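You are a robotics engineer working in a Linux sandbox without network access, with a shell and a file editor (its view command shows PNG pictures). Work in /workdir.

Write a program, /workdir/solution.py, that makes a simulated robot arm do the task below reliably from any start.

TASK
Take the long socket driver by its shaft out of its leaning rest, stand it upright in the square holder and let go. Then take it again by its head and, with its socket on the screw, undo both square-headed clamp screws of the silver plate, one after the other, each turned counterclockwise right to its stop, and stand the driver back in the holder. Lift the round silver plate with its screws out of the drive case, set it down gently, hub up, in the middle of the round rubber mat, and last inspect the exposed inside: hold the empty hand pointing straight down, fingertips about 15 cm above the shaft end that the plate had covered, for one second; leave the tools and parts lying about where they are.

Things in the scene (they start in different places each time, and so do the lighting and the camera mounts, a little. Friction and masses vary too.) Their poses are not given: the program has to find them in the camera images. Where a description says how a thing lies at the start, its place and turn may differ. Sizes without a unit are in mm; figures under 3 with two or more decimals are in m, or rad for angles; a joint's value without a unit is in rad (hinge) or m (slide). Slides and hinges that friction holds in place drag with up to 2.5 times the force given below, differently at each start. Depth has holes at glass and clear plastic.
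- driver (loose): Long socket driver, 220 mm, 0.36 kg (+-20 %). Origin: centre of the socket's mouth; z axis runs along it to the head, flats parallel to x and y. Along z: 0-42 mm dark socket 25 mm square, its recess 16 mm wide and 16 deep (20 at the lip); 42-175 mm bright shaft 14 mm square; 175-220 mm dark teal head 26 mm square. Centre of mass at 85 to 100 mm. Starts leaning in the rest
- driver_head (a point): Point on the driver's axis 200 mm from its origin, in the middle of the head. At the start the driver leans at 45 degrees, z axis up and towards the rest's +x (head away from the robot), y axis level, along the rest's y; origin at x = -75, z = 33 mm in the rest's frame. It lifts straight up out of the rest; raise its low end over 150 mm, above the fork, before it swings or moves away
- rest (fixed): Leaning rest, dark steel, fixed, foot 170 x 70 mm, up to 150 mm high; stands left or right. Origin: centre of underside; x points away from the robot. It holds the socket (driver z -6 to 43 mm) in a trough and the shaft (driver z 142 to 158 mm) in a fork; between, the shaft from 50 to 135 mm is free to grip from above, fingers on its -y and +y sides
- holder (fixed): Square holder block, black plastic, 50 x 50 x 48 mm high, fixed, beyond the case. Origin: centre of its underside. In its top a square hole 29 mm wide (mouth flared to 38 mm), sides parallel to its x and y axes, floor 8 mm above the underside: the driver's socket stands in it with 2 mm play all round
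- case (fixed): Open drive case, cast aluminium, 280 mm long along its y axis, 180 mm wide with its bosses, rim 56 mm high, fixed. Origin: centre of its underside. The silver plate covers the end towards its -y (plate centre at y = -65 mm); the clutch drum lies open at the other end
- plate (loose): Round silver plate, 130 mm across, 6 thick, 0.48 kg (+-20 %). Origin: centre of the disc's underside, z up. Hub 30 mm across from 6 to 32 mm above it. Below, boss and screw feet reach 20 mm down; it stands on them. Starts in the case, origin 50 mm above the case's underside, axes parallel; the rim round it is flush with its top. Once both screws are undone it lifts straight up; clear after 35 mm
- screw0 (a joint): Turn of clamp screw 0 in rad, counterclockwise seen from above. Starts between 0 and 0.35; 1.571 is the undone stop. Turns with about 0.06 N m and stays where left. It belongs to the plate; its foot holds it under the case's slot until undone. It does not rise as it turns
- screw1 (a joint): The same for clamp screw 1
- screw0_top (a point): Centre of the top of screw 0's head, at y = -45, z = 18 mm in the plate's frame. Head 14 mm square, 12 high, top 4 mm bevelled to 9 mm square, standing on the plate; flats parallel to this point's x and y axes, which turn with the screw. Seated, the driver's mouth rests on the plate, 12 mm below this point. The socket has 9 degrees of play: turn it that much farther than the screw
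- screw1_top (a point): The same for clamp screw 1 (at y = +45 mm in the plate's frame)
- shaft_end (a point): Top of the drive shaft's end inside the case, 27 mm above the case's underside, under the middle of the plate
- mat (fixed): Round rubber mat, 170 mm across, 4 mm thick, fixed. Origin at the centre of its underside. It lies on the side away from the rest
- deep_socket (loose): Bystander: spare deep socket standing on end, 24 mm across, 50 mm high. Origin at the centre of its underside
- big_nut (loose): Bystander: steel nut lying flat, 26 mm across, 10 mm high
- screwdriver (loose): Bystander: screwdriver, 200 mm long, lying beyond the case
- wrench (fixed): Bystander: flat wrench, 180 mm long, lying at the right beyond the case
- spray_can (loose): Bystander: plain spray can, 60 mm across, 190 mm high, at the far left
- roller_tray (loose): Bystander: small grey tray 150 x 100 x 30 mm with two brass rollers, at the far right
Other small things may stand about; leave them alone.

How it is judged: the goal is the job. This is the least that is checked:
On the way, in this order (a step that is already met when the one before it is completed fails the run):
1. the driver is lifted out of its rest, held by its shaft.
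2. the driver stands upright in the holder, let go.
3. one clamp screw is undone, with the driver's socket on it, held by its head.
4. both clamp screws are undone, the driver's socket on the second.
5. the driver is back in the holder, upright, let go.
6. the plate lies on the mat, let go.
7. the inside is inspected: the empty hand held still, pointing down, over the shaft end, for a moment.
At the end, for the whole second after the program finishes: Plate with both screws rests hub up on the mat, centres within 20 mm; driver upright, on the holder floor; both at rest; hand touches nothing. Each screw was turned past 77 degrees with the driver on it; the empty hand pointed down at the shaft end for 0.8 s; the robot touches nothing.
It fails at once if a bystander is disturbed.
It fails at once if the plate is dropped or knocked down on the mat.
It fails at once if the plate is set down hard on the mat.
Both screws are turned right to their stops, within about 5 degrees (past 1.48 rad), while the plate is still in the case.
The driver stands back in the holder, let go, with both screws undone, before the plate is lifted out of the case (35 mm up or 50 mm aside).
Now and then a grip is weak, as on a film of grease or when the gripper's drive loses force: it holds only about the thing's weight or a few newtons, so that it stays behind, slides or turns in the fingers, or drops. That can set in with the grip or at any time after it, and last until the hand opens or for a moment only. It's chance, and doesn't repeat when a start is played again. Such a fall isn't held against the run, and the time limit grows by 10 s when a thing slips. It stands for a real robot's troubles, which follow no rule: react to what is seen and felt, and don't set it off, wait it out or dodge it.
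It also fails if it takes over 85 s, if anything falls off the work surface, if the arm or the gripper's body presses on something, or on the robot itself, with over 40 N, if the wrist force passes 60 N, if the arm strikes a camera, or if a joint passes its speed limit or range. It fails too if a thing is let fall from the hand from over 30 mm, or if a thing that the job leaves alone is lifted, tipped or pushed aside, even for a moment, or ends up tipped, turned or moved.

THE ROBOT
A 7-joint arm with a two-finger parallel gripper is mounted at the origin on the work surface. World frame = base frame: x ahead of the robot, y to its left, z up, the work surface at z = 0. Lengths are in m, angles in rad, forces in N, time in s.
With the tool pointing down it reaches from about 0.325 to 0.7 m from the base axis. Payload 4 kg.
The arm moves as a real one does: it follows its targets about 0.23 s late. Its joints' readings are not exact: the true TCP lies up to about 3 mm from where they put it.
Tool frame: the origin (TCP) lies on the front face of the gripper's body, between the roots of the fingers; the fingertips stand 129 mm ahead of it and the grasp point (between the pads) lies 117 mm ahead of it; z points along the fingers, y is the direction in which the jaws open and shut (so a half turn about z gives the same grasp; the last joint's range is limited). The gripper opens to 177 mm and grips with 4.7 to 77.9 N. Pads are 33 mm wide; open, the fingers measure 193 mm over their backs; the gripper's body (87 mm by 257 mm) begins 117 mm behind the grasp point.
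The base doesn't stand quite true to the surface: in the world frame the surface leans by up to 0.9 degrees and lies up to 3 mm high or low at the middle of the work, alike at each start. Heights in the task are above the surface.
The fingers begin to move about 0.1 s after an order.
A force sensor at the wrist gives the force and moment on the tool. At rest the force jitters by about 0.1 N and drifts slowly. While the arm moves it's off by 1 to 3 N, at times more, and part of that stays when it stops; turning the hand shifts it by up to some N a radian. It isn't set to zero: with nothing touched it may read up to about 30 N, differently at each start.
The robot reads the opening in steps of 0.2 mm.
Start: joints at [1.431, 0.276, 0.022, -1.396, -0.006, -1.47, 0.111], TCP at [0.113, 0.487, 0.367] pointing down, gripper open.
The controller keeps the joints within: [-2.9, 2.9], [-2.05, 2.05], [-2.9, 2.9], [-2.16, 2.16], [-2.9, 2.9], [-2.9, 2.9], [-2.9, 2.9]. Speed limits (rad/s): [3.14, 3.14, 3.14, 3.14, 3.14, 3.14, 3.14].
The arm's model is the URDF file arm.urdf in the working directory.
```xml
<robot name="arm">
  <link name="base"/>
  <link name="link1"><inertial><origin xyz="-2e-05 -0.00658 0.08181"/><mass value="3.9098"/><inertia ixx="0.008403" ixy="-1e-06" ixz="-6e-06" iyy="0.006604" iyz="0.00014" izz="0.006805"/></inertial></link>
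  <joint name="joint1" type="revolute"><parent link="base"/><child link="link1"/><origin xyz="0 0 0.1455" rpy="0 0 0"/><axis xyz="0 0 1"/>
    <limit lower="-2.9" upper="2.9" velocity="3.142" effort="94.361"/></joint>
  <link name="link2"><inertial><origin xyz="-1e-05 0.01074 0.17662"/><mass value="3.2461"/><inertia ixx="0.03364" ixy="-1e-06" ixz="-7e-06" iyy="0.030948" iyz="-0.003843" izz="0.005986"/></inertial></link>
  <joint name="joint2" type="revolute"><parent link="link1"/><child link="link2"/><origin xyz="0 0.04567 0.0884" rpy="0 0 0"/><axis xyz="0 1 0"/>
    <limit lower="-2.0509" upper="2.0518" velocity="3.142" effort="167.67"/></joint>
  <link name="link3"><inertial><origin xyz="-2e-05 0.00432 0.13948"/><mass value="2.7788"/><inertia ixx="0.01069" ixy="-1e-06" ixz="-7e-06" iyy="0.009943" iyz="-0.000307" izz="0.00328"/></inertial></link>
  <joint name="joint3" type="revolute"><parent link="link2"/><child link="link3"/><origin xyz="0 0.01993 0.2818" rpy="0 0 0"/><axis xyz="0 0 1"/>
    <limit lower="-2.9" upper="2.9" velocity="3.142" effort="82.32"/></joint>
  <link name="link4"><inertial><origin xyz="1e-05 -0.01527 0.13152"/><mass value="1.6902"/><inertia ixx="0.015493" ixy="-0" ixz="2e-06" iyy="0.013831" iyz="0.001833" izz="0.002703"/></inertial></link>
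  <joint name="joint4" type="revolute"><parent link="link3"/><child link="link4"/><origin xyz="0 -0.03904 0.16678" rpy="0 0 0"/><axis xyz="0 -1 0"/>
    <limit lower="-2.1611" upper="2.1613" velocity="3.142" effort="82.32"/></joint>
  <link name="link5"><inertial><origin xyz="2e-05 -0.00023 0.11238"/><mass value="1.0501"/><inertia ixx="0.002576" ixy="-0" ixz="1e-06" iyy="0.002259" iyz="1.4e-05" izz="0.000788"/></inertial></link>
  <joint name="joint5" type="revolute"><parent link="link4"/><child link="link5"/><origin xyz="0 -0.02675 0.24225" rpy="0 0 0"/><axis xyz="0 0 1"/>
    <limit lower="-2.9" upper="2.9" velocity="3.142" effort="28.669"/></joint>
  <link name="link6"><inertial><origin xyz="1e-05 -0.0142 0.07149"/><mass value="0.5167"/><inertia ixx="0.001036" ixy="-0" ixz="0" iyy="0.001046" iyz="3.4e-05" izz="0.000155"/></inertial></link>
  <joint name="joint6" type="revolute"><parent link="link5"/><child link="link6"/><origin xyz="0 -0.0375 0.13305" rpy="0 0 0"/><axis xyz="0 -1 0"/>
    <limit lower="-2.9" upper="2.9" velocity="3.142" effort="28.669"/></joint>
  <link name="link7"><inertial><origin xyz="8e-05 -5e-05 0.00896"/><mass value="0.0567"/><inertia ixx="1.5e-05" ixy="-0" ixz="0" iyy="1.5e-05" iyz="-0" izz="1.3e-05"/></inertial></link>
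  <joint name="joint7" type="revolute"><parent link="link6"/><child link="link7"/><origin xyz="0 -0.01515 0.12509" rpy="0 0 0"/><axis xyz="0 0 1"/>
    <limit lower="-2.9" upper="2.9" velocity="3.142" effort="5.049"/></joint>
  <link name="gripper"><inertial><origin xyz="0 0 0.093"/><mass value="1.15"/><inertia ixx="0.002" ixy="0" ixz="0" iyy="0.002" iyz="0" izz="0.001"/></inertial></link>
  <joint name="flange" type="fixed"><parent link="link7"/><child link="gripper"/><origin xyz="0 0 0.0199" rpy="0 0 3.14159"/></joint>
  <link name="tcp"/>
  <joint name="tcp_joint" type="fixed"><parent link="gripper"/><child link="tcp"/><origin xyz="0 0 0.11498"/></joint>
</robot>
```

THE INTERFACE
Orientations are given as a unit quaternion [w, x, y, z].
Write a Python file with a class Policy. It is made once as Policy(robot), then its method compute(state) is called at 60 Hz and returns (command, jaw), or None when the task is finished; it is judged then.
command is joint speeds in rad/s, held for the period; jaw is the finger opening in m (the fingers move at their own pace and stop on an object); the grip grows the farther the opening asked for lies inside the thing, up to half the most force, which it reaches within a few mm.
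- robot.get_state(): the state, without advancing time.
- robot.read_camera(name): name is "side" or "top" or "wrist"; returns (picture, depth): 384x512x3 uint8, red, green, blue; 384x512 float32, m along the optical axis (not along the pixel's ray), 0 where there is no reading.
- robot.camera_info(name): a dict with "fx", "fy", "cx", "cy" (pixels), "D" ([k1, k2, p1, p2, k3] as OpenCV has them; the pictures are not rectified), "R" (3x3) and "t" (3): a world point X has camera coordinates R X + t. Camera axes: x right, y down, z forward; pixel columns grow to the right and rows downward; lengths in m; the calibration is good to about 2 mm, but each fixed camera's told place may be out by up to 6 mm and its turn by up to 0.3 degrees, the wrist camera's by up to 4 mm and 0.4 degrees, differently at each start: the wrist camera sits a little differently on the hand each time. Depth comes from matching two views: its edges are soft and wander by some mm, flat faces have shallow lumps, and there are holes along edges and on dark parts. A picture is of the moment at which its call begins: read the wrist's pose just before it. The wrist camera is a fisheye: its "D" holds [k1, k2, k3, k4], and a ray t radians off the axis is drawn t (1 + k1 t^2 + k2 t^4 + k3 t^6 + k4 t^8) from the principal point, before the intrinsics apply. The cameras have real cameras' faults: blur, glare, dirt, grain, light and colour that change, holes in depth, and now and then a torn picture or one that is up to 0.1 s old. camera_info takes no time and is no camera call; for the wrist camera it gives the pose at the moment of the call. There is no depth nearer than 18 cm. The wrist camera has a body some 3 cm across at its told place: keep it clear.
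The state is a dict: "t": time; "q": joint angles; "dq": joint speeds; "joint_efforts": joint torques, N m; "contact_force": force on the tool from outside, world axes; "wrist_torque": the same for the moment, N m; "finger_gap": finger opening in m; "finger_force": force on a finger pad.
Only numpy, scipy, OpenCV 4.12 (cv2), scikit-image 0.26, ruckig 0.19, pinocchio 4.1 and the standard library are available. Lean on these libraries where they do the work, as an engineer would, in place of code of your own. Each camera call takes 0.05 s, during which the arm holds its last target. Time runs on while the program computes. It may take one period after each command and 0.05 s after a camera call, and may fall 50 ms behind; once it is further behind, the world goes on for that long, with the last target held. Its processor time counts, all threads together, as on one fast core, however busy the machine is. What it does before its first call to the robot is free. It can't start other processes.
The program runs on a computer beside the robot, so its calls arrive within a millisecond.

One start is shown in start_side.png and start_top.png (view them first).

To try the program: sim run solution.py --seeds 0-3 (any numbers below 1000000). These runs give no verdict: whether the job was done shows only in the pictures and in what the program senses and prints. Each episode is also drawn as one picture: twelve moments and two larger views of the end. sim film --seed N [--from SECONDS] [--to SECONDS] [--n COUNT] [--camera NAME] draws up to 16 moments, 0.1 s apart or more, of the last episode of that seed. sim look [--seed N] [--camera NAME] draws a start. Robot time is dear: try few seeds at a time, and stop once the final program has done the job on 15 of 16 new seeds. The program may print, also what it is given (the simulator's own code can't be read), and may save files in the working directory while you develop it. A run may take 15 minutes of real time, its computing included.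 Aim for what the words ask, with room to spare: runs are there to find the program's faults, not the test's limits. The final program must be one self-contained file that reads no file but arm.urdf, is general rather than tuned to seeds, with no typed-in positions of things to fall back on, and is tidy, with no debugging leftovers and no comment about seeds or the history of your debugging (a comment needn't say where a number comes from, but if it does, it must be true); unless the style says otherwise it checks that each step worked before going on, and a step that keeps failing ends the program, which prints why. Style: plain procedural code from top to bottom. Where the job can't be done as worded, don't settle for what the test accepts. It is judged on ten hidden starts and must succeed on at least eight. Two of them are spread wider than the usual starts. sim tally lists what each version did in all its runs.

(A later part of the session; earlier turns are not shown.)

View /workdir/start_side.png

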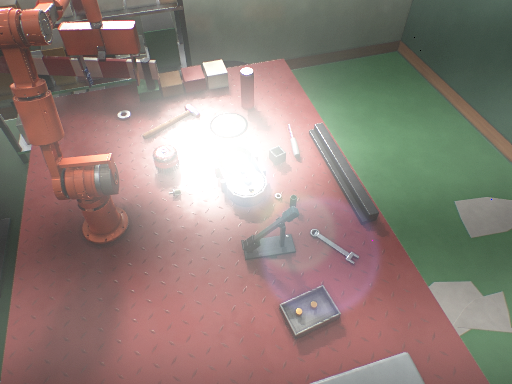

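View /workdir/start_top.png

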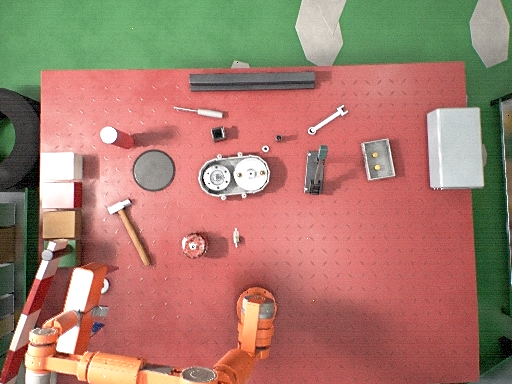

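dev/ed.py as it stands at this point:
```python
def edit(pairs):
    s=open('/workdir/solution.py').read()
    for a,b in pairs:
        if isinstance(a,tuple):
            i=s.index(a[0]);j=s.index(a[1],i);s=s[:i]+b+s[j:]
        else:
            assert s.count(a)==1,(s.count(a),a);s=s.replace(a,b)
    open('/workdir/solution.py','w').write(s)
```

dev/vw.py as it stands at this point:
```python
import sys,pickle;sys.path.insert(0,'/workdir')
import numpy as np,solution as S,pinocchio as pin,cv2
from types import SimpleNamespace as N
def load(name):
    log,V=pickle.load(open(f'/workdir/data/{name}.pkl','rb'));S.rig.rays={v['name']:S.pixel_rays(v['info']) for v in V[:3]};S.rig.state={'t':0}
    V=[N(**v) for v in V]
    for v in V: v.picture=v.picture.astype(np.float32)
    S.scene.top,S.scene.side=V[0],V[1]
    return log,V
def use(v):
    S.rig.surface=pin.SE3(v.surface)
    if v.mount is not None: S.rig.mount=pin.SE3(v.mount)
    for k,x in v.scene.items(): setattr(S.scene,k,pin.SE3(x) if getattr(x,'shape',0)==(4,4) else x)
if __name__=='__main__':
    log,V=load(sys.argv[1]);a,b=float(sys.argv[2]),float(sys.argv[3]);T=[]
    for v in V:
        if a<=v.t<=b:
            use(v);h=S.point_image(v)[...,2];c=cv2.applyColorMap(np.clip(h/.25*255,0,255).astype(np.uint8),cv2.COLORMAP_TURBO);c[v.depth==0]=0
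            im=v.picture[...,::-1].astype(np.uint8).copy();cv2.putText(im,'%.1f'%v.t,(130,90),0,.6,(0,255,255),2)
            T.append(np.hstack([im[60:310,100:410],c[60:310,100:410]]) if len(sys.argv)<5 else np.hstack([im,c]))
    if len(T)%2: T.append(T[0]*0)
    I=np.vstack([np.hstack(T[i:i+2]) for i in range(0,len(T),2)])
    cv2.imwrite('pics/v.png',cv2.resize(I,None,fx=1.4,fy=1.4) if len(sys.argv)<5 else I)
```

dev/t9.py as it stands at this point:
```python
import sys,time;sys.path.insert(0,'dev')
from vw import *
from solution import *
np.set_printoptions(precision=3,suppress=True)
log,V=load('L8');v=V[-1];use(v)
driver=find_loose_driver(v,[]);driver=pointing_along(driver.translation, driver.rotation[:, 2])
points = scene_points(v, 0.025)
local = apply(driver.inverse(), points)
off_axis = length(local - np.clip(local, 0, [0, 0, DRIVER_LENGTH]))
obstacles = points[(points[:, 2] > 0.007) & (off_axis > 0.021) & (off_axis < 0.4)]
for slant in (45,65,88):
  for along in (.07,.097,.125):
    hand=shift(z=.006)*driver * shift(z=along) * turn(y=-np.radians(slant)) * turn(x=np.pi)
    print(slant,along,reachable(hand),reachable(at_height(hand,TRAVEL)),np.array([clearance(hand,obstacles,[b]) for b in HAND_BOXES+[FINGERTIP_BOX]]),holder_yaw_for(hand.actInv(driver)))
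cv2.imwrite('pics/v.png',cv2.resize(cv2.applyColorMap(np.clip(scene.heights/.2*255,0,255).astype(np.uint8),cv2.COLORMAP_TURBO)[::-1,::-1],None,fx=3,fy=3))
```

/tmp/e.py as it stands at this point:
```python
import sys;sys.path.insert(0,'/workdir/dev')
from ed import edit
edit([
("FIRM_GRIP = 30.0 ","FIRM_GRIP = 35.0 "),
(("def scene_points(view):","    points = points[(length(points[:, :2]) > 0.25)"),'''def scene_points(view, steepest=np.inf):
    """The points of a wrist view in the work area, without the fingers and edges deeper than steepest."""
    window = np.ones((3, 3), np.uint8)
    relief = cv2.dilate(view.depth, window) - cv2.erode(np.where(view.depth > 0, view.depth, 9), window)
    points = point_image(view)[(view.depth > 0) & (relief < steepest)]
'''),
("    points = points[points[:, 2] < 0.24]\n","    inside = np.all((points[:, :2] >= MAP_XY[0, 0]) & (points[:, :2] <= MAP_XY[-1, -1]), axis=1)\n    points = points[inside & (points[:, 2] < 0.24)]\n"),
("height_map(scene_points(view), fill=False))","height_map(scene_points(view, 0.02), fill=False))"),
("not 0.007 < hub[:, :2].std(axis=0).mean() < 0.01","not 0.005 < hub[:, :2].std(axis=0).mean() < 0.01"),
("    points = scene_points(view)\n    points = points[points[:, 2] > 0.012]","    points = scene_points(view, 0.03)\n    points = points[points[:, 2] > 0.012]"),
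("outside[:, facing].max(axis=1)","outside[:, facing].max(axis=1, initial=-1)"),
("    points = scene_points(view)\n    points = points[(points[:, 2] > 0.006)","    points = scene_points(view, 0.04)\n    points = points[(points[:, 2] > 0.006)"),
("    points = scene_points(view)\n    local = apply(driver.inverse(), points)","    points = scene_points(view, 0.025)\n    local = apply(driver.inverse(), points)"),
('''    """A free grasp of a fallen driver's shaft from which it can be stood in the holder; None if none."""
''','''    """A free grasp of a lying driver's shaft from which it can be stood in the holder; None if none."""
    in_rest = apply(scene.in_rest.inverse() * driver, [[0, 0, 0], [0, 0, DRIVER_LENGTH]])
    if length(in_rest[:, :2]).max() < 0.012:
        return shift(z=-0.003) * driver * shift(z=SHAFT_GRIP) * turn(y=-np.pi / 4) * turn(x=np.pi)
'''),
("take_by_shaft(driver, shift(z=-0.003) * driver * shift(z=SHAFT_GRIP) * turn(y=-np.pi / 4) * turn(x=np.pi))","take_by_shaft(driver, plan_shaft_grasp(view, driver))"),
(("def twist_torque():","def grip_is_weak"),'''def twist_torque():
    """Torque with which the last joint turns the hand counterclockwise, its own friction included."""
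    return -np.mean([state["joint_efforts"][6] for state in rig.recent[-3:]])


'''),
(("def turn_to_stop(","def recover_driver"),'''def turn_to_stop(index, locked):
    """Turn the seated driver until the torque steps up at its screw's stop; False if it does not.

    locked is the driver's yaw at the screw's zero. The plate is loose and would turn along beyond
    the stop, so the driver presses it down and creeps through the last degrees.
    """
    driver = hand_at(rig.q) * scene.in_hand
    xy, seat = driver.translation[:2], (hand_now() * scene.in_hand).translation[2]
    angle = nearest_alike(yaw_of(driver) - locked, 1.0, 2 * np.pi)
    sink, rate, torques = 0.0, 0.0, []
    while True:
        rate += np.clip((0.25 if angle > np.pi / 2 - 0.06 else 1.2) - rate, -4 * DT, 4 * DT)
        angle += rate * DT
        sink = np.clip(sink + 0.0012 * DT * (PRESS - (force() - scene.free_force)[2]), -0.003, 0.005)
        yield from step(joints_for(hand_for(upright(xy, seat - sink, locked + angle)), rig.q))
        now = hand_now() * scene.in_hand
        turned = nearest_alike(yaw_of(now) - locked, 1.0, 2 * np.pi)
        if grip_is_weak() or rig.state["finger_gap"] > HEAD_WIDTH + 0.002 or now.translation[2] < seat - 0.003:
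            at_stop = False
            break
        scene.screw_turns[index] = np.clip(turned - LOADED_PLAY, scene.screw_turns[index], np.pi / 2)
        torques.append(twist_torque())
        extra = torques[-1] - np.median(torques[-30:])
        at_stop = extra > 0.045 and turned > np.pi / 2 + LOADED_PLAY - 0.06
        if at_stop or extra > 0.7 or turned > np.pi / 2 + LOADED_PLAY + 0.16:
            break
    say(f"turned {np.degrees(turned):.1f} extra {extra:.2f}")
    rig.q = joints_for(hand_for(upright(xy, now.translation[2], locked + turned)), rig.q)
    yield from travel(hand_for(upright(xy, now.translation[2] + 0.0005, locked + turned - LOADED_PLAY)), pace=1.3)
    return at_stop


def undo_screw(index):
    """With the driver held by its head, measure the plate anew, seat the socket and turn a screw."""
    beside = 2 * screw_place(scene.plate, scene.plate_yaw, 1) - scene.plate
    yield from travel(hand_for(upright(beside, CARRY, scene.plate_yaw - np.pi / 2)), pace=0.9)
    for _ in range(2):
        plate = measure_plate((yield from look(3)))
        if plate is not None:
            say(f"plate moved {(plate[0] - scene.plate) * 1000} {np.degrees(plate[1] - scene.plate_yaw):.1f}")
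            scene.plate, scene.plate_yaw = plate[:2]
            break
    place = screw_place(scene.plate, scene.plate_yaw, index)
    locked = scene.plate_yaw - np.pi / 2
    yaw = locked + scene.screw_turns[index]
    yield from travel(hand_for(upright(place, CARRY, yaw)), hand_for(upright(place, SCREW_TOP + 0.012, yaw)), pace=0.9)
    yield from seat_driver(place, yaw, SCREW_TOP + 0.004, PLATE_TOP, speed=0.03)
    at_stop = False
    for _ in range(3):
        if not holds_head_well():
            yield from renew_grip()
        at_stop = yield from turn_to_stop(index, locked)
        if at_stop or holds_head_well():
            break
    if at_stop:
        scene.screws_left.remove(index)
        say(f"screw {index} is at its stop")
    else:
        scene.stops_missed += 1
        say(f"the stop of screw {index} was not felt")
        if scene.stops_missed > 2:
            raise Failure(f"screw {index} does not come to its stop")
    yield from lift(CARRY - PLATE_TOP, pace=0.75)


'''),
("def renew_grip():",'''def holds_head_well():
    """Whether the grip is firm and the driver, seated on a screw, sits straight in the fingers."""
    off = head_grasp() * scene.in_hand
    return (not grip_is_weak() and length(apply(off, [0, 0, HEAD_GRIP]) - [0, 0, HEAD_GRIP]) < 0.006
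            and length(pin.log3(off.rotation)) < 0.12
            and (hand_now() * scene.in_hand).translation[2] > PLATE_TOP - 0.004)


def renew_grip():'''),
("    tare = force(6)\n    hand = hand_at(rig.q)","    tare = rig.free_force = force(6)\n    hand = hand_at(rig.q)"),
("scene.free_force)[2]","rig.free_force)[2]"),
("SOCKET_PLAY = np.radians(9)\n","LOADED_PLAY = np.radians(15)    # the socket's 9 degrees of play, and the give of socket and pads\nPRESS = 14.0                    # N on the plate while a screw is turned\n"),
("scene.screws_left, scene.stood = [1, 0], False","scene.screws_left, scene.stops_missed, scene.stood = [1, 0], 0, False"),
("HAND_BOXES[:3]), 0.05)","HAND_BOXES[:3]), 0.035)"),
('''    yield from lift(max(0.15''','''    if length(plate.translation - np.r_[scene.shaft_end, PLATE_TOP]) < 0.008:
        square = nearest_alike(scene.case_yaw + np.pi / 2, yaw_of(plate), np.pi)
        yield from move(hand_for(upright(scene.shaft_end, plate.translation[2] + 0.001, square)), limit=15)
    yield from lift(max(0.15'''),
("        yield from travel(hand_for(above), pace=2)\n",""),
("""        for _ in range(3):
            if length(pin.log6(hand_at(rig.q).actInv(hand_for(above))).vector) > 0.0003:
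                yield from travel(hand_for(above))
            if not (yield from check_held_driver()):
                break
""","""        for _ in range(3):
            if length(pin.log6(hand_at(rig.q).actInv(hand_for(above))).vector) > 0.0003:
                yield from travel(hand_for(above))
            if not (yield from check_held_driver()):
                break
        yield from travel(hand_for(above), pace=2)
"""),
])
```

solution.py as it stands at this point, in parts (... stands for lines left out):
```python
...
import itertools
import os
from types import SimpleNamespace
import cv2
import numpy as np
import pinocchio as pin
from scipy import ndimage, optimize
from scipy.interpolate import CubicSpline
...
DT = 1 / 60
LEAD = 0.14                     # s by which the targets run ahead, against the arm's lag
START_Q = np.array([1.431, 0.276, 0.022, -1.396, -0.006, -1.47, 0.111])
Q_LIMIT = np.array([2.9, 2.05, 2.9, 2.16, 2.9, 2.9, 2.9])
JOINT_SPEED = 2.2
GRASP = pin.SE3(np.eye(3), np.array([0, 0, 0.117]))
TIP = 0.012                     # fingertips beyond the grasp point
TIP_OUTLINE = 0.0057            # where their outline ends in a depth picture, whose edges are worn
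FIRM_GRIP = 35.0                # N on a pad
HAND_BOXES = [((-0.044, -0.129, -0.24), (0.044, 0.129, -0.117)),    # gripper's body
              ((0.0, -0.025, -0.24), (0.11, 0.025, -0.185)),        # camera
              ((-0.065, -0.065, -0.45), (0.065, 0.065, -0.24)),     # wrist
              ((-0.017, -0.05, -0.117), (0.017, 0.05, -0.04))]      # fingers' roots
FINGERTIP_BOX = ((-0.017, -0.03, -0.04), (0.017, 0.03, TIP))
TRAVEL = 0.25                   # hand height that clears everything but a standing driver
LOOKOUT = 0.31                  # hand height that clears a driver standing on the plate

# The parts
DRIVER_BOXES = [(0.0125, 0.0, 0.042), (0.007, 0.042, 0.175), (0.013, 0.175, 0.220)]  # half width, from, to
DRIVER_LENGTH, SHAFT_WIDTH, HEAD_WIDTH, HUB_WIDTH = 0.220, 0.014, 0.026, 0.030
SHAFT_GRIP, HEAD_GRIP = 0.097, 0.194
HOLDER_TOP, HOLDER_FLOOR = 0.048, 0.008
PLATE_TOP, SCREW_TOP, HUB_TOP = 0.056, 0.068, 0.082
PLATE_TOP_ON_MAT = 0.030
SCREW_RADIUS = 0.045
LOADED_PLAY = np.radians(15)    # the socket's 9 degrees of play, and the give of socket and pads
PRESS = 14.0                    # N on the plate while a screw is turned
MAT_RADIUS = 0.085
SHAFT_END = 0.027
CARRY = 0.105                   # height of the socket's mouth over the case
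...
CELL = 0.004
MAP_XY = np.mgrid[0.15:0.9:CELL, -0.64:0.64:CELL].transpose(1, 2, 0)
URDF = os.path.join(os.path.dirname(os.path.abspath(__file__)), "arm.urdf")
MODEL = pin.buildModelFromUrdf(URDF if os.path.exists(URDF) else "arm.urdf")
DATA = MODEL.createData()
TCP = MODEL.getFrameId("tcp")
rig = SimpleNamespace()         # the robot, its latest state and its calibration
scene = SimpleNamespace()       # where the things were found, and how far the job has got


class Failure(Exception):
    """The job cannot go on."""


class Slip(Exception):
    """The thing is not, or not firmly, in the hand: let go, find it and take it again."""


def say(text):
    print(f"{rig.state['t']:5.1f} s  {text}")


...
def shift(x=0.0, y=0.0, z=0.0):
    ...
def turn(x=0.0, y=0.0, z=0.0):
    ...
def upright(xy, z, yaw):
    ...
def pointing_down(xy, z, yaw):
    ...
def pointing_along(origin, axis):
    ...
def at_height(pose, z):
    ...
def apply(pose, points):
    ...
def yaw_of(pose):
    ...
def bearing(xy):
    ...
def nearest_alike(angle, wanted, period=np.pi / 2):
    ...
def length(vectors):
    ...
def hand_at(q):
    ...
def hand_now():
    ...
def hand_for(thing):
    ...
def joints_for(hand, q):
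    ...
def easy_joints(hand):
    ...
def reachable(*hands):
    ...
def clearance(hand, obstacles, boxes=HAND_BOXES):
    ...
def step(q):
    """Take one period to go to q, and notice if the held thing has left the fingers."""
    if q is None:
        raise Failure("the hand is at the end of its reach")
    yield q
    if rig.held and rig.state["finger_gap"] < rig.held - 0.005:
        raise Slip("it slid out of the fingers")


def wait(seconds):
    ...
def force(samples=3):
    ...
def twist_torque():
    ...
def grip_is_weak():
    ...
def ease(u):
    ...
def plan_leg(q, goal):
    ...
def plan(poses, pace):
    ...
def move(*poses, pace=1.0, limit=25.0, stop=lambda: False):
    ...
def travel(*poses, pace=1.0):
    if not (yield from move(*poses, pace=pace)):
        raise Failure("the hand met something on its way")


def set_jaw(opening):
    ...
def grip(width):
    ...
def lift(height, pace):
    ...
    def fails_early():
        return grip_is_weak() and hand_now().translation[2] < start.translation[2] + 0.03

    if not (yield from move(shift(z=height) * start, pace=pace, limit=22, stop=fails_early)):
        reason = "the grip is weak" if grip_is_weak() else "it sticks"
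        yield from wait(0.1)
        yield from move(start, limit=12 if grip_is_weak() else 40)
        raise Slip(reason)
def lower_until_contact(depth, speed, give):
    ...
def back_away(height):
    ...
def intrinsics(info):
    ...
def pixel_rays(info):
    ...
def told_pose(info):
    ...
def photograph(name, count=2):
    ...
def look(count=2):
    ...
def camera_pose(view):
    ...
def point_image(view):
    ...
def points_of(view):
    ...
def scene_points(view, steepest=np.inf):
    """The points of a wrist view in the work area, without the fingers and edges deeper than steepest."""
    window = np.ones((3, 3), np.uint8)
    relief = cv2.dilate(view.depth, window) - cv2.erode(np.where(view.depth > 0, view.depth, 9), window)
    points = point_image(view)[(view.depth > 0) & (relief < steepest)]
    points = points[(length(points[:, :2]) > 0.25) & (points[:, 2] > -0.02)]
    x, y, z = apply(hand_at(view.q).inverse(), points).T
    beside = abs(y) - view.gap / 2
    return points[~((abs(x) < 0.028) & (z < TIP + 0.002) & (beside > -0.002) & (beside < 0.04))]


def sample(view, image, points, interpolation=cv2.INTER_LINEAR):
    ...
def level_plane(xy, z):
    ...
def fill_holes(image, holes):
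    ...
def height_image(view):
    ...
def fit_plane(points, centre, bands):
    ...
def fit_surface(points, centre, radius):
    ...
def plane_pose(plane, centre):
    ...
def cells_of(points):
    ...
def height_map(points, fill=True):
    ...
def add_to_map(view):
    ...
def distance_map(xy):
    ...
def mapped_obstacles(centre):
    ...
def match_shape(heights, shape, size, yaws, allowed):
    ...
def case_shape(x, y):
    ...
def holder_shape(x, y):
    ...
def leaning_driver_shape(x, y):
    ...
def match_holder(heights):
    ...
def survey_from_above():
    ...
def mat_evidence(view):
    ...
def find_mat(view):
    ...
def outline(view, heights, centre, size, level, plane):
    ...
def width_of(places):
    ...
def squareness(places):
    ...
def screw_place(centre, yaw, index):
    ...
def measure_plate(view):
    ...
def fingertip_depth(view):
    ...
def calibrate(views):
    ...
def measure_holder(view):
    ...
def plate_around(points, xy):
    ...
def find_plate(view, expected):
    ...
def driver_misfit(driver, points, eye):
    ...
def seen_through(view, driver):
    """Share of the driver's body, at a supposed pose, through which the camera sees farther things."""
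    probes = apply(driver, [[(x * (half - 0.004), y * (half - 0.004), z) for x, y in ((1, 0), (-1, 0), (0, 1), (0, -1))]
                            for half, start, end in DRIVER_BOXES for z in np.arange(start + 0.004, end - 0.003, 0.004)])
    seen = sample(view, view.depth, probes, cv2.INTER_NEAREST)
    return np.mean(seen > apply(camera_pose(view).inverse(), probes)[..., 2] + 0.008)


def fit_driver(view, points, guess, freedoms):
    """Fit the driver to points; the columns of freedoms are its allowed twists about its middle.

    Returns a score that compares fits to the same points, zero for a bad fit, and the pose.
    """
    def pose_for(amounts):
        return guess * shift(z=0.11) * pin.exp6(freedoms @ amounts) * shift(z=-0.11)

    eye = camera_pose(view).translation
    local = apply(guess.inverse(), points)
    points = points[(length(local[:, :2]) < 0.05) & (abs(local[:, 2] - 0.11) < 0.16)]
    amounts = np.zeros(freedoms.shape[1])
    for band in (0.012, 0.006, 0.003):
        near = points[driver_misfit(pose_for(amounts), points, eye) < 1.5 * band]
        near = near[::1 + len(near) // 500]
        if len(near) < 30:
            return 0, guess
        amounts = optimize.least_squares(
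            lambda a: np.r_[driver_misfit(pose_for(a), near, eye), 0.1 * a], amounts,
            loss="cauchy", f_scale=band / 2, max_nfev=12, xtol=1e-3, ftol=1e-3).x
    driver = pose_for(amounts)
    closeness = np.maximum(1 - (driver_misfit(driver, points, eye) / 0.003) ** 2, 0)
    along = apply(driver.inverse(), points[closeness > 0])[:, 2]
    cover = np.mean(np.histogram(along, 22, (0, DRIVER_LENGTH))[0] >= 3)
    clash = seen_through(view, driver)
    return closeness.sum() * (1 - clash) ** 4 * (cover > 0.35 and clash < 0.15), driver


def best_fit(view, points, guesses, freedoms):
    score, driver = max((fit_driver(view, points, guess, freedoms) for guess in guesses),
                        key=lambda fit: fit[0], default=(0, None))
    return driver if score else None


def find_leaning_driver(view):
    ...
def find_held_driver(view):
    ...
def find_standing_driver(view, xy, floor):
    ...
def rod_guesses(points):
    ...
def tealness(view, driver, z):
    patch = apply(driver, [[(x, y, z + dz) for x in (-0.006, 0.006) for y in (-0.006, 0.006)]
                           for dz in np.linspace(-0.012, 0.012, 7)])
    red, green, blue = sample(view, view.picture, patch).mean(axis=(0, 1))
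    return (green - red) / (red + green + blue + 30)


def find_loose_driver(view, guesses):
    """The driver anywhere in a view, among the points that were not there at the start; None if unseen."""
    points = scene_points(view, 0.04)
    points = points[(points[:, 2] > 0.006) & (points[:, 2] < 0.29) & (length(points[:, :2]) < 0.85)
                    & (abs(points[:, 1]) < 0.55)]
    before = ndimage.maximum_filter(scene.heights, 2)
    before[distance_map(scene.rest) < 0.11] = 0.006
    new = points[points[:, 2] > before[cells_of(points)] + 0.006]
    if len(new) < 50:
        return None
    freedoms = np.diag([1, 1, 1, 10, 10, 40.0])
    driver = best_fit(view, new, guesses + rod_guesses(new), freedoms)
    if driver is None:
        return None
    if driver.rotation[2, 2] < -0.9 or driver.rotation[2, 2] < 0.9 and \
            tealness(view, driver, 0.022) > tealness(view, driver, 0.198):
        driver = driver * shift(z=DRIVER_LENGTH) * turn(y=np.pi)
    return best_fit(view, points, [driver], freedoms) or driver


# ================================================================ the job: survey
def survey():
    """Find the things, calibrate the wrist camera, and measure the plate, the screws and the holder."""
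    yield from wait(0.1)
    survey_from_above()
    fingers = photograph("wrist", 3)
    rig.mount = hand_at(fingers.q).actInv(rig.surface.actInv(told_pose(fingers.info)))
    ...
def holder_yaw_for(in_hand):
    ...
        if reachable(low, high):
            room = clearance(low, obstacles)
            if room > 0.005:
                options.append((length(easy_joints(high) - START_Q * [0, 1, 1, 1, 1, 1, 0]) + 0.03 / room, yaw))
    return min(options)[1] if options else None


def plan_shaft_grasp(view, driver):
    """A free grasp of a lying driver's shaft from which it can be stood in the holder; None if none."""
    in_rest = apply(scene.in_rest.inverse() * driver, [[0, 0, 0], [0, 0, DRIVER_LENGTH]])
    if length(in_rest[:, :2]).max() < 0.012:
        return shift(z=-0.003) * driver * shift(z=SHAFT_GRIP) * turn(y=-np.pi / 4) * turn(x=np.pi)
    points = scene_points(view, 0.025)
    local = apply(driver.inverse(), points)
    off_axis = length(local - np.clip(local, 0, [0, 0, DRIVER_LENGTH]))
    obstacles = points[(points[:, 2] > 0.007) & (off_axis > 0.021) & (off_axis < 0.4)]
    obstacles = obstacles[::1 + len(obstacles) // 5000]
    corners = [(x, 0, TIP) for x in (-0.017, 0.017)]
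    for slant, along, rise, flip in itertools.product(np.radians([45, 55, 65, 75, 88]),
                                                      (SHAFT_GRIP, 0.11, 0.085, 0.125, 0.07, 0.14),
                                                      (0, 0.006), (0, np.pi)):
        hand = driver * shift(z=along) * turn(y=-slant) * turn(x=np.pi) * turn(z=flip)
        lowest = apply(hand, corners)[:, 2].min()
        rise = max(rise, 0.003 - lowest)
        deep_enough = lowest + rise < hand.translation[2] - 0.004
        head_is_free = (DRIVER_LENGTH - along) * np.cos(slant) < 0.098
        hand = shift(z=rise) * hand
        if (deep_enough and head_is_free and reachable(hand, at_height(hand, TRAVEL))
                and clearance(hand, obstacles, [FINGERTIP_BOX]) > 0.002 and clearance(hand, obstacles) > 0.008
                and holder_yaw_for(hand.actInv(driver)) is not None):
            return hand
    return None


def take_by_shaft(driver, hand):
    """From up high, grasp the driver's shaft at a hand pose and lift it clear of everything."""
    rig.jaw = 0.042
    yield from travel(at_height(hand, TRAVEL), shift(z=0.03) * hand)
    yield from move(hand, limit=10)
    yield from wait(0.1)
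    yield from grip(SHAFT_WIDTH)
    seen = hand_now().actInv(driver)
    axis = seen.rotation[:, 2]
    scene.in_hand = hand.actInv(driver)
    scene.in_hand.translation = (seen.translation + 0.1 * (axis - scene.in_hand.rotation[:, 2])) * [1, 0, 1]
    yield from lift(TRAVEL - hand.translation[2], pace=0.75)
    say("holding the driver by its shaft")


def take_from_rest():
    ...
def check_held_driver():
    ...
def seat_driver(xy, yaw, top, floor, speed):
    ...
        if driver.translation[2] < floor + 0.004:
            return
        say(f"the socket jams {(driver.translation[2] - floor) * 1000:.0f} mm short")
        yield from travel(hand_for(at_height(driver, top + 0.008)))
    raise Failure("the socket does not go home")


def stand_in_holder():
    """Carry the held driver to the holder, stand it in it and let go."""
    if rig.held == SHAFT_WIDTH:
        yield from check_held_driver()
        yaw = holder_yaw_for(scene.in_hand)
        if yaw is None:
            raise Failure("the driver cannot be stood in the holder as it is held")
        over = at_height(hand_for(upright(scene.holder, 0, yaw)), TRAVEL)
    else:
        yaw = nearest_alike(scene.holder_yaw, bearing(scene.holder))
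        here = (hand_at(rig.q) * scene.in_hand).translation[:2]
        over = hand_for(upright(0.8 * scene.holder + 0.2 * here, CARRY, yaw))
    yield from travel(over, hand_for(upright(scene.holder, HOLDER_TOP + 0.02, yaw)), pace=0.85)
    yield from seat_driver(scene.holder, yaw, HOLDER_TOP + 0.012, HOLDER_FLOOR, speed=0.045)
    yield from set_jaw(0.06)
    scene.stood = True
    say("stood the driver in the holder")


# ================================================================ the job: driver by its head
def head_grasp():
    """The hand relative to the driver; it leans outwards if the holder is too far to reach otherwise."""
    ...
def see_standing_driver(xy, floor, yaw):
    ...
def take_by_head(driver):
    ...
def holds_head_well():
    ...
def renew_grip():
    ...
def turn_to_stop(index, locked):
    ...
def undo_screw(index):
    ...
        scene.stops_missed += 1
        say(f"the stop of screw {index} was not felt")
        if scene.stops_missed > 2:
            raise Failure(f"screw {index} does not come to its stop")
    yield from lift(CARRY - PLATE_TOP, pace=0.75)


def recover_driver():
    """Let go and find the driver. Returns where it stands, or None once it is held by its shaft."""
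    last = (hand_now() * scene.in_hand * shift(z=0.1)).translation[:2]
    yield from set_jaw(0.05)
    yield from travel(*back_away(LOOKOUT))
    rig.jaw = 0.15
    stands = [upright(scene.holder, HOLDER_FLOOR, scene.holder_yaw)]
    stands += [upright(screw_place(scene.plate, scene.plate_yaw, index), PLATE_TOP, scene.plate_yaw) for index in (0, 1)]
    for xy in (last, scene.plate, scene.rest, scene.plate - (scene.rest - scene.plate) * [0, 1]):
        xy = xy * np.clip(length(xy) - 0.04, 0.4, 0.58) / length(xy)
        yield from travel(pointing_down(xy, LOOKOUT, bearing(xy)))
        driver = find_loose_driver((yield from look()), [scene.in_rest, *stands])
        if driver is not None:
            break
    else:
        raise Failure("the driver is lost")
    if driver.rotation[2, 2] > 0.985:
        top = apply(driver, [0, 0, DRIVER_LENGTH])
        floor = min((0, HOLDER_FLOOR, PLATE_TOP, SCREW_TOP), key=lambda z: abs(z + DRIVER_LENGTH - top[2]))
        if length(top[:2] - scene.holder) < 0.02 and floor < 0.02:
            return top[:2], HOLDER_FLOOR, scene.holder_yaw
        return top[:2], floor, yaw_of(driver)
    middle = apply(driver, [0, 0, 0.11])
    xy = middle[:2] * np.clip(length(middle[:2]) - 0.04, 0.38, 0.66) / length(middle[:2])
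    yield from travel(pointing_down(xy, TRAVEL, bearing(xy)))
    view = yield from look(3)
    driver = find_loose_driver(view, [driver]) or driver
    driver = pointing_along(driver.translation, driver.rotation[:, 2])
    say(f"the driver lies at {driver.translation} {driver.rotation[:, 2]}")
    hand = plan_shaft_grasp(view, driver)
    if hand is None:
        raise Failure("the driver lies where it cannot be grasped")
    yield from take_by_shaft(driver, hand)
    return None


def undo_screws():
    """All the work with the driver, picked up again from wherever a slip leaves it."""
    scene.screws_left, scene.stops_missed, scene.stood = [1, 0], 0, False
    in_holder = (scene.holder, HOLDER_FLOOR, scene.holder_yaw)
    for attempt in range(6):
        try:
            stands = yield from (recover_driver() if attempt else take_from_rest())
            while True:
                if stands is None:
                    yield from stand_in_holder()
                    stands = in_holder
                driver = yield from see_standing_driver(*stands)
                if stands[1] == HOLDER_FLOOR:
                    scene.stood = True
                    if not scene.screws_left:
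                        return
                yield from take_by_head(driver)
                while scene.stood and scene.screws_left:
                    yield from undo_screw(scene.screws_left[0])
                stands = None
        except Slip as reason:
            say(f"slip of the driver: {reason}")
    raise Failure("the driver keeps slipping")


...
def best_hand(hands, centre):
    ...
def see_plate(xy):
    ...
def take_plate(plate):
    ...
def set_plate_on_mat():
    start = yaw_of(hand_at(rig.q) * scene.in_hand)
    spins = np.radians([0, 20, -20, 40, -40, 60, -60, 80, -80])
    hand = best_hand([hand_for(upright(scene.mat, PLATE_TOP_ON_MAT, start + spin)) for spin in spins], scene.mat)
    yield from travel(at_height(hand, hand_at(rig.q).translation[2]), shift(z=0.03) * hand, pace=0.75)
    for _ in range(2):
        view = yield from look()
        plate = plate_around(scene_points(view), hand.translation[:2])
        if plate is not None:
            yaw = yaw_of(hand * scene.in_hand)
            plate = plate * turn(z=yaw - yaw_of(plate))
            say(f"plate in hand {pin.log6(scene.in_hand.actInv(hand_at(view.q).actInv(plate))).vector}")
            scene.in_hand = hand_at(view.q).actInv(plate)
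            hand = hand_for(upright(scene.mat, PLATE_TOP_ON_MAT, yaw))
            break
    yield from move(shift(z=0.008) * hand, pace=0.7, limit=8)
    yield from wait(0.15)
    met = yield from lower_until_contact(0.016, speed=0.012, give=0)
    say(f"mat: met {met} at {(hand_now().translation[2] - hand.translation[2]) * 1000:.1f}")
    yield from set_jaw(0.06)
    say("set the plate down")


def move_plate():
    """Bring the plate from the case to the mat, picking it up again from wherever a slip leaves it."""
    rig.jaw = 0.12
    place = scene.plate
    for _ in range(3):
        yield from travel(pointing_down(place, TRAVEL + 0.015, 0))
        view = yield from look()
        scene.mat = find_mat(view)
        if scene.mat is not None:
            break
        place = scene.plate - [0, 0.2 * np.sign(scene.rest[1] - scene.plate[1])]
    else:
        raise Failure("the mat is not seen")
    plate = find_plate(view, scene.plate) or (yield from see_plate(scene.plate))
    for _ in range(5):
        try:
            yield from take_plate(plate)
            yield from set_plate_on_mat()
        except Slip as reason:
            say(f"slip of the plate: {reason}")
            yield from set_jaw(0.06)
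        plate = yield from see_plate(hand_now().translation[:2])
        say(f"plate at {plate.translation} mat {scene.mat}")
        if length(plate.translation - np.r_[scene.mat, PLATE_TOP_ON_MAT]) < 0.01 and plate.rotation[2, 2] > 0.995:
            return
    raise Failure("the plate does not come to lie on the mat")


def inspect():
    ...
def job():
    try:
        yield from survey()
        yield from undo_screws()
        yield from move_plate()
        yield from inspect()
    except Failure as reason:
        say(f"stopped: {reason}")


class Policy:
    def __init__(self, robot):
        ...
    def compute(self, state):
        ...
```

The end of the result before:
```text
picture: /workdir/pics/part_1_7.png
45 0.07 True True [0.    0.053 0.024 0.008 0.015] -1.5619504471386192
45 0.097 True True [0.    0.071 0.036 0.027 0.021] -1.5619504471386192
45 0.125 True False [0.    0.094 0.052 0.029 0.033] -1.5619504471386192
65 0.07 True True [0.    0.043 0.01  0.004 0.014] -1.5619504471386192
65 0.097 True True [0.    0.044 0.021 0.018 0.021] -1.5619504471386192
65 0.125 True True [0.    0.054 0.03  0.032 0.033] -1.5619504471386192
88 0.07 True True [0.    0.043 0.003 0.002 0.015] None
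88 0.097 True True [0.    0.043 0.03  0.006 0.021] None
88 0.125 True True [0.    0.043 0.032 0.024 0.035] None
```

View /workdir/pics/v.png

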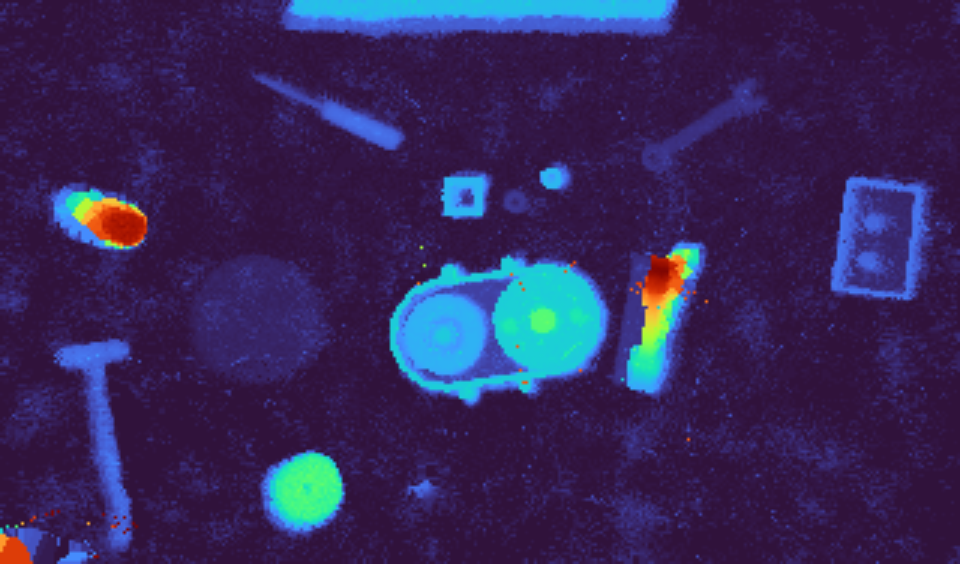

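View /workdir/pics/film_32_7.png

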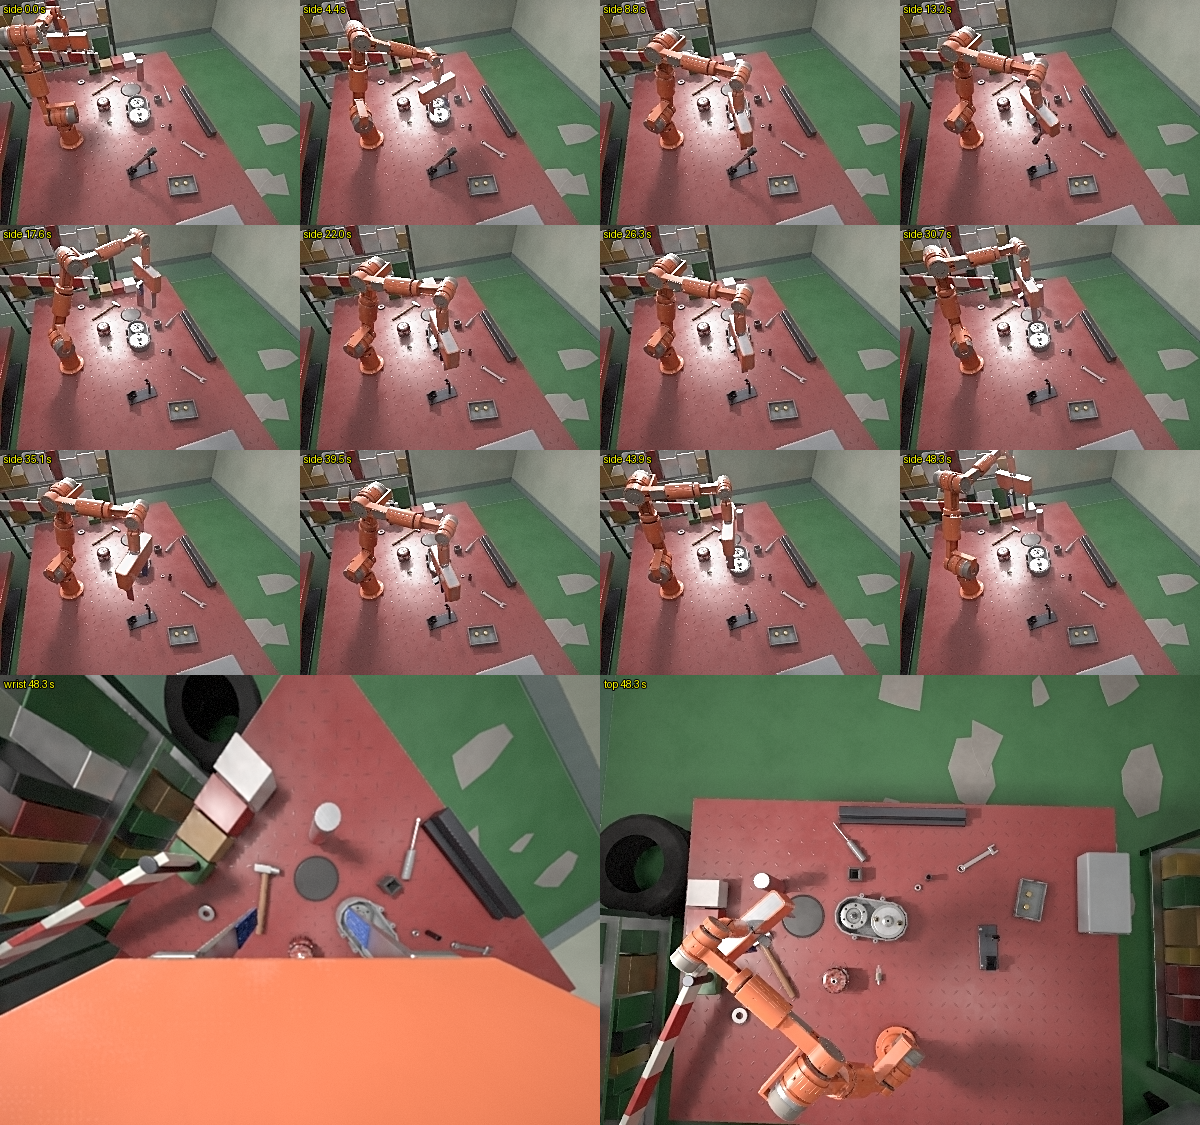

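```bash
cd /workdir; cat > /tmp/e.py <<'E'
import sys;sys.path.insert(0,'/workdir/dev')
from ed import edit
edit([
('''    """The thing is not, or not firmly, in the hand: let go, find it and take it again."""''','''    """The thing is not in the hand as it should be: it has to be found or measured again."""'''),
("        raise Slip(\"it slid out of the fingers\")","        rig.held = None\n        raise Slip(\"it slid out of the fingers\")"),
('''    if not (yield from move(*poses, pace=pace)):
        raise Failure("the hand met something on its way")
''','''    """Move through poses that should be free; back off upwards if they are not."""
    if not (yield from move(*poses, pace=pace)):
        yield from move(shift(z=0.03) * hand_at(rig.q), limit=np.inf)
        raise Slip("the hand or its load met something on the way")
'''),
("        raise Slip(reason)","        rig.held = None\n        raise Slip(reason)"),
("""    beside = abs(y) - view.gap / 2
    return points[~((abs(x) < 0.028) & (z < TIP + 0.002) & (beside > -0.002) & (beside < 0.04))]""",
"""    return points[~((abs(x) < 0.06) & (z < TIP + 0.002) & (abs(y) > view.gap / 2 - 0.002) & (abs(y) < 0.14))]"""),
("def fit_driver(view, points, guess, freedoms):","def fit_driver(view, points, guess, freedoms, least_cover):"),
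("    Returns a score that compares fits to the same points, zero for a bad fit, and the pose.","    Returns a score that compares fits to the same points, and the pose. The score is zero if less\n    than the share least_cover of the driver's length is seen, or if the camera sees through it."),
("(cover > 0.35 and clash < 0.15)","(cover > least_cover and clash < 0.15)"),
("def best_fit(view, points, guesses, freedoms):\n    score, driver = max((fit_driver(view, points, guess, freedoms)","def best_fit(view, points, guesses, freedoms, least_cover=0.35):\n    score, driver = max((fit_driver(view, points, guess, freedoms, least_cover)"),
(("def find_loose_driver","# ================================================================ the job: survey"),'''def find_lying_driver(view, guess):
    """The driver lying anywhere in a view, among the points that are new since the start; None if unseen."""
    points = scene_points(view, 0.04)
    points = points[(points[:, 2] > 0.006) & (points[:, 2] < 0.22) & (length(points[:, :2]) < 0.95)
                    & (abs(points[:, 1]) < 0.6)]
    before = ndimage.maximum_filter(scene.heights, 2)
    before[distance_map(scene.rest) < 0.11] = 0.006
    new = points[points[:, 2] > before[cells_of(points)] + 0.006]
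    if len(new) < 50:
        return None
    freedoms = np.diag([1, 1, 1, 10, 10, 40.0])
    driver = best_fit(view, new, [guess, *rod_guesses(new)], freedoms, 0.5)
    if driver is None or abs(driver.rotation[2, 2]) > 0.95:
        return None
    if tealness(view, driver, 0.022) > tealness(view, driver, 0.198):
        driver = driver * shift(z=DRIVER_LENGTH) * turn(y=np.pi)
    return best_fit(view, points, [driver], freedoms, 0.7)


def find_driver_stand(view):
    """Place, floor height and rough yaw of the driver if its head towers over everything; else None."""
    points = scene_points(view, 0.02)
    points = points[(points[:, 2] > 0.212) & (points[:, 2] < 0.295) & (length(points[:, :2] - scene.plate) < 0.35)]
    if len(points) < 40:
        return None
    top = np.median(points[points[:, 2] > np.percentile(points[:, 2], 80) - 0.004], axis=0)
    floor = min((0, HOLDER_FLOOR, PLATE_TOP, SCREW_TOP), key=lambda z: abs(z + DRIVER_LENGTH - top[2]))
    if length(top[:2] - scene.holder) < 0.025 and floor < PLATE_TOP:
        return top[:2], HOLDER_FLOOR, scene.holder_yaw
    return top[:2], floor, 0.0


'''),
(("def plan_shaft_grasp","def take_by_shaft"),'''def shaft_grasp(driver, slant=np.pi / 4, along=SHAFT_GRIP):
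    """The hand on the shaft, its fingers at the angle slant from the direction of the socket."""
    return driver * shift(z=along) * turn(y=-slant) * turn(x=np.pi)


def plan_shaft_grasp(view, driver):
    """A free grasp of a lying driver's shaft, if possible one that can stand it in the holder."""
    in_rest = apply(scene.in_rest.inverse() * driver, [[0, 0, 0], [0, 0, DRIVER_LENGTH]])
    if length(in_rest[:, :2]).max() < 0.012:
        return shift(z=-0.003) * shaft_grasp(driver)
    points = scene_points(view, 0.025)
    local = apply(driver.inverse(), points)
    off_axis = length(local - np.clip(local, 0, [0, 0, DRIVER_LENGTH]))
    obstacles = points[(points[:, 2] > 0.007) & (off_axis > 0.021) & (off_axis < 0.4)]
    obstacles = obstacles[::1 + len(obstacles) // 4000]
    awkward = None
    for slant, along, rise, flip in itertools.product(np.radians([45, 58, 72, 88, 105, 120, 135]),
                                                      (SHAFT_GRIP, 0.115, 0.08, 0.135, 0.062, 0.155),
                                                      (0, 0.006), (0, np.pi)):
        if awkward is not None and slant > np.pi / 2:
            break
        hand = shaft_grasp(driver, slant, along) * turn(z=flip)
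        lowest = apply(hand, [(x, 0, TIP) for x in (-0.017, 0.017)])[:, 2].min()
        rise = max(rise, 0.003 - lowest)
        deep_enough = lowest + rise < hand.translation[2] - 0.004
        ends_are_free = max((DRIVER_LENGTH - along) * np.cos(slant), -along * np.cos(slant)) < 0.098
        hand = shift(z=rise) * hand
        if (deep_enough and ends_are_free and reachable(hand, at_height(hand, TRAVEL))
                and clearance(hand, obstacles, [FINGERTIP_BOX]) > 0.001 and clearance(hand, obstacles) > 0.006):
            if holder_yaw_for(hand.actInv(driver)) is not None:
                return hand
            awkward = awkward or hand
    if awkward is None:
        raise Failure("the driver lies where it cannot be grasped")
    return awkward


def lay_driver_down():
    """Lay an awkwardly held driver on a free patch, where it can be taken with a better grasp."""
    room = ndimage.distance_transform_edt(ndimage.median_filter(scene.heights, 3) < 0.01) * CELL
    patches = MAP_XY[::6, ::6][((room > 0.05) & (abs(distance_map(0) - 0.52) < 0.12)
                                & (abs(MAP_XY[..., 1]) < 0.42))[::6, ::6]]
    here = hand_at(rig.q)
    for xy in patches[np.argsort(length(patches - here.translation[:2]))]:
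        obstacles = mapped_obstacles(xy)
        for heading in yaw_of(here * scene.in_hand * turn(y=-np.pi / 2)) + np.radians([0, 45, -45, 90, -90, 135, -135]):
            driver = upright(xy, HEAD_WIDTH / 2, heading) * turn(y=np.pi / 2) * shift(z=-0.11)
            if (driver * scene.in_hand.inverse()).rotation[2, 2] > 0:
                driver = driver * turn(z=np.pi)
            spine = apply(driver, [(0, 0, z) for z in np.linspace(0, DRIVER_LENGTH, 8)])
            hands = [hand_for(driver), shaft_grasp(pointing_along(driver.translation, driver.rotation[:, 2]))]
            if room[cells_of(spine)].min() > 0.035 and all(
                    reachable(hand, at_height(hand, TRAVEL)) and clearance(hand, obstacles) > 0.02 for hand in hands):
                yield from travel(at_height(hands[0], TRAVEL), shift(z=0.015) * hands[0], pace=0.7)
                yield from wait(0.2)
                yield from lower_until_contact(0.025, speed=0.03, give=0)
                yield from set_jaw(SHAFT_OPENING)
                raise Slip("it was laid down for a better grasp")
    raise Failure("the driver can neither be stood in the holder nor laid down")


'''),
("    rig.jaw = 0.042\n","    rig.jaw = SHAFT_OPENING\n"),
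("SHAFT_GRIP, HEAD_GRIP = 0.097, 0.194\n","SHAFT_GRIP, HEAD_GRIP = 0.097, 0.194\nSHAFT_OPENING = 0.034\n"),
("((-0.017, -0.05, -0.117), (0.017, 0.05, -0.04))]      #","((-0.017, -0.042, -0.117), (0.017, 0.042, -0.04))]    #"),
("FINGERTIP_BOX = ((-0.017, -0.03, -0.04), (0.017, 0.03, TIP))","FINGERTIP_BOX = ((-0.017, -0.026, -0.04), (0.017, 0.026, TIP))"),
(("def stand_in_holder():","    yield from seat_driver(scene.holder"),'''def stand_in_holder():
    """Carry the held driver to the holder, stand it in it and let go."""
    if rig.held == SHAFT_WIDTH:
        for _ in range(3):
            yaw = holder_yaw_for(scene.in_hand)
            if yaw is None:
                yield from lay_driver_down()
            yield from travel(at_height(hand_for(upright(scene.holder, 0, yaw)), TRAVEL), pace=0.6)
            if not (yield from check_held_driver()):
                break
        route = []
    else:
        yaw = nearest_alike(scene.holder_yaw, bearing(scene.holder))
        here = (hand_at(rig.q) * scene.in_hand).translation[:2]
        route = [hand_for(upright(0.8 * scene.holder + 0.2 * here, CARRY, yaw))]
    yield from travel(*route, hand_for(upright(scene.holder, HOLDER_TOP + 0.02, yaw)), pace=0.75)
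'''),
("scene.plate_yaw - np.pi / 2)), pace=0.9)","scene.plate_yaw - np.pi / 2)), pace=0.75)"),
(("def recover_driver():","def undo_screws"),'''def recover_driver():
    """Let go and find the driver. Returns where it stands, or None once it is held by its shaft."""
    last = (hand_now() * scene.in_hand * shift(z=0.1)).translation[:2]
    yield from set_jaw(rig.state["finger_gap"] + 0.022)
    route = back_away(LOOKOUT)
    for xy in (last, scene.plate, scene.rest, scene.plate - (scene.rest - scene.plate) * [0, 1]):
        xy = xy * np.clip(length(xy) - 0.04, 0.4, 0.56) / length(xy)
        yield from travel(*route, pointing_down(xy, LOOKOUT, bearing(xy)))
        yield from set_jaw(0.13)
        view, route = (yield from look()), []
        stand = find_driver_stand(view)
        if stand is not None:
            return stand
        driver = find_lying_driver(view, scene.in_rest)
        if driver is not None:
            break
    else:
        raise Failure("the driver is lost")
    middle = apply(driver, [0, 0, 0.11])[:2]
    xy = middle * np.clip(length(middle) - 0.04, 0.38, 0.64) / length(middle)
    yield from travel(pointing_down(xy, TRAVEL, bearing(xy)))
    view = yield from look(3)
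    driver = find_lying_driver(view, driver) or driver
    driver = pointing_along(driver.translation, driver.rotation[:, 2])
    say(f"the driver lies at {driver.translation} {driver.rotation[:, 2]}")
    yield from take_by_shaft(driver, plan_shaft_grasp(view, driver))
    return None


'''),
("""            stands = yield from (recover_driver() if attempt else take_from_rest())
""","""            if rig.held:
                stands = None
                yield from check_held_driver()
            else:
                stands = yield from (recover_driver() if attempt else take_from_rest())
"""),
("""            yield from take_plate(plate)
            yield from set_plate_on_mat()
        except Slip as reason:
            say(f"slip of the plate: {reason}")
""","""            if not rig.held:
                yield from take_plate(plate)
            yield from set_plate_on_mat()
        except Slip as reason:
            say(f"slip of the plate: {reason}")
            if rig.held:
                continue
"""),
("shift(z=0.03) * hand, pace=0.75)","shift(z=0.03) * hand, pace=0.65)"),
("    except Failure as reason:","    except (Failure, Slip) as reason:"),
])
E
python /tmp/e.py; cat > dev/t9.py <<'E'
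import sys,time;sys.path.insert(0,'dev')
from vw import *
from solution import *
np.set_printoptions(precision=3,suppress=True)
for n in sys.argv[1:]:
  log,V=load(n)
  for v in V[3:]:
    if v.gap<.125 or v.t<12: continue
    use(v);t=time.time();st=find_driver_stand(v);d=find_lying_driver(v,scene.in_rest)
    print(n,v.t,st,None if d is None else (d.translation,d.rotation[:,2],[round(float(tealness(v,d,z)),3) for z in (.022,.198)]),round(time.time()-t,2))
    if d is not None:
        d=pointing_along(d.translation,d.rotation[:,2]);t=time.time()
        try:
            h=plan_shaft_grasp(v,d);r=d.actInv(h);print('  grasp',r.translation,np.degrees(np.arccos(-r.rotation[2,2])),holder_yaw_for(r.inverse()),round(time.time()-t,2))
            scene.in_hand=r.inverse();rig.q=easy_joints(at_height(h,TRAVEL));rig.recent=[log[0][0]];rig.held=None;t=time.time()
            next(lay_driver_down());print('  lay ok',round(time.time()-t,2))
        except Failure as e: print('  ',e)
E
python dev/t9.py L5 L7 L8 L4
```

```text
L5 16.675 None (array([0.569, 0.395, 0.011]), array([0.787, 0.617, 0.004]), [-0.02, 0.006]) 0.2
   the driver lies where it cannot be grasped
L5 18.125 None (array([0.57 , 0.396, 0.012]), array([0.786, 0.618, 0.002]), [-0.017, 0.01]) 0.2
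   the driver lies where it cannot be grasped
L5 19.7083 None (array([0.568, 0.393, 0.011]), array([0.787, 0.617, 0.   ]), [-0.019, -0.003]) 0.18
   the driver lies where it cannot be grasped
L5 20.8583 None (array([0.568, 0.393, 0.011]), array([0.788, 0.616, 0.001]), [-0.013, 0.015]) 0.21
   the driver lies where it cannot be grasped
L7 17.2583 None None 0.13
L7 18.625 None None 0.14
L7 23.175 None None 0.13
L7 24.8417 None None 0.14
L7 29.2667 None None 0.15
L7 30.875 None None 0.15
L7 35.35 None None 0.15
L7 36.9917 None None 0.16
L7 41.4667 None None 0.14
L7 43.1167 None None 0.15
L7 44.7083 None None 0.14
L7 46.75 None None 0.13
L8 18.775 None (array([ 0.584, -0.031,  0.011]), array([ 0.123, -0.992,  0.001]), [0.009, 0.072]) 0.21
  grasp [-0.008 -0.     0.08 ] 72.00000000000001 None 0.21
  lay ok 0.13
L8 20.1083 None (array([ 0.585, -0.029,  0.012]), array([ 0.125, -0.992,  0.004]), [0.007, 0.065]) 0.23
  grasp [-0.003  0.     0.097] 88.0 None 0.23
  lay ok 0.13
L4 14.1917 None (array([0.384, 0.215, 0.032]), array([0.698, 0.13 , 0.704]), [-0.026, 0.116]) 0.22
  grasp [ 0.002 -0.     0.095] 45.000000000000014 0.2612537642304002 0.01
  lay ok 0.17
L4 15.1333 None (array([0.384, 0.214, 0.032]), array([0.696, 0.132, 0.706]), [-0.018, 0.121]) 0.22
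  grasp [0.002 0.    0.095] 45.00000000000001 0.2612537642304002 0.01
  lay ok 0.2
```

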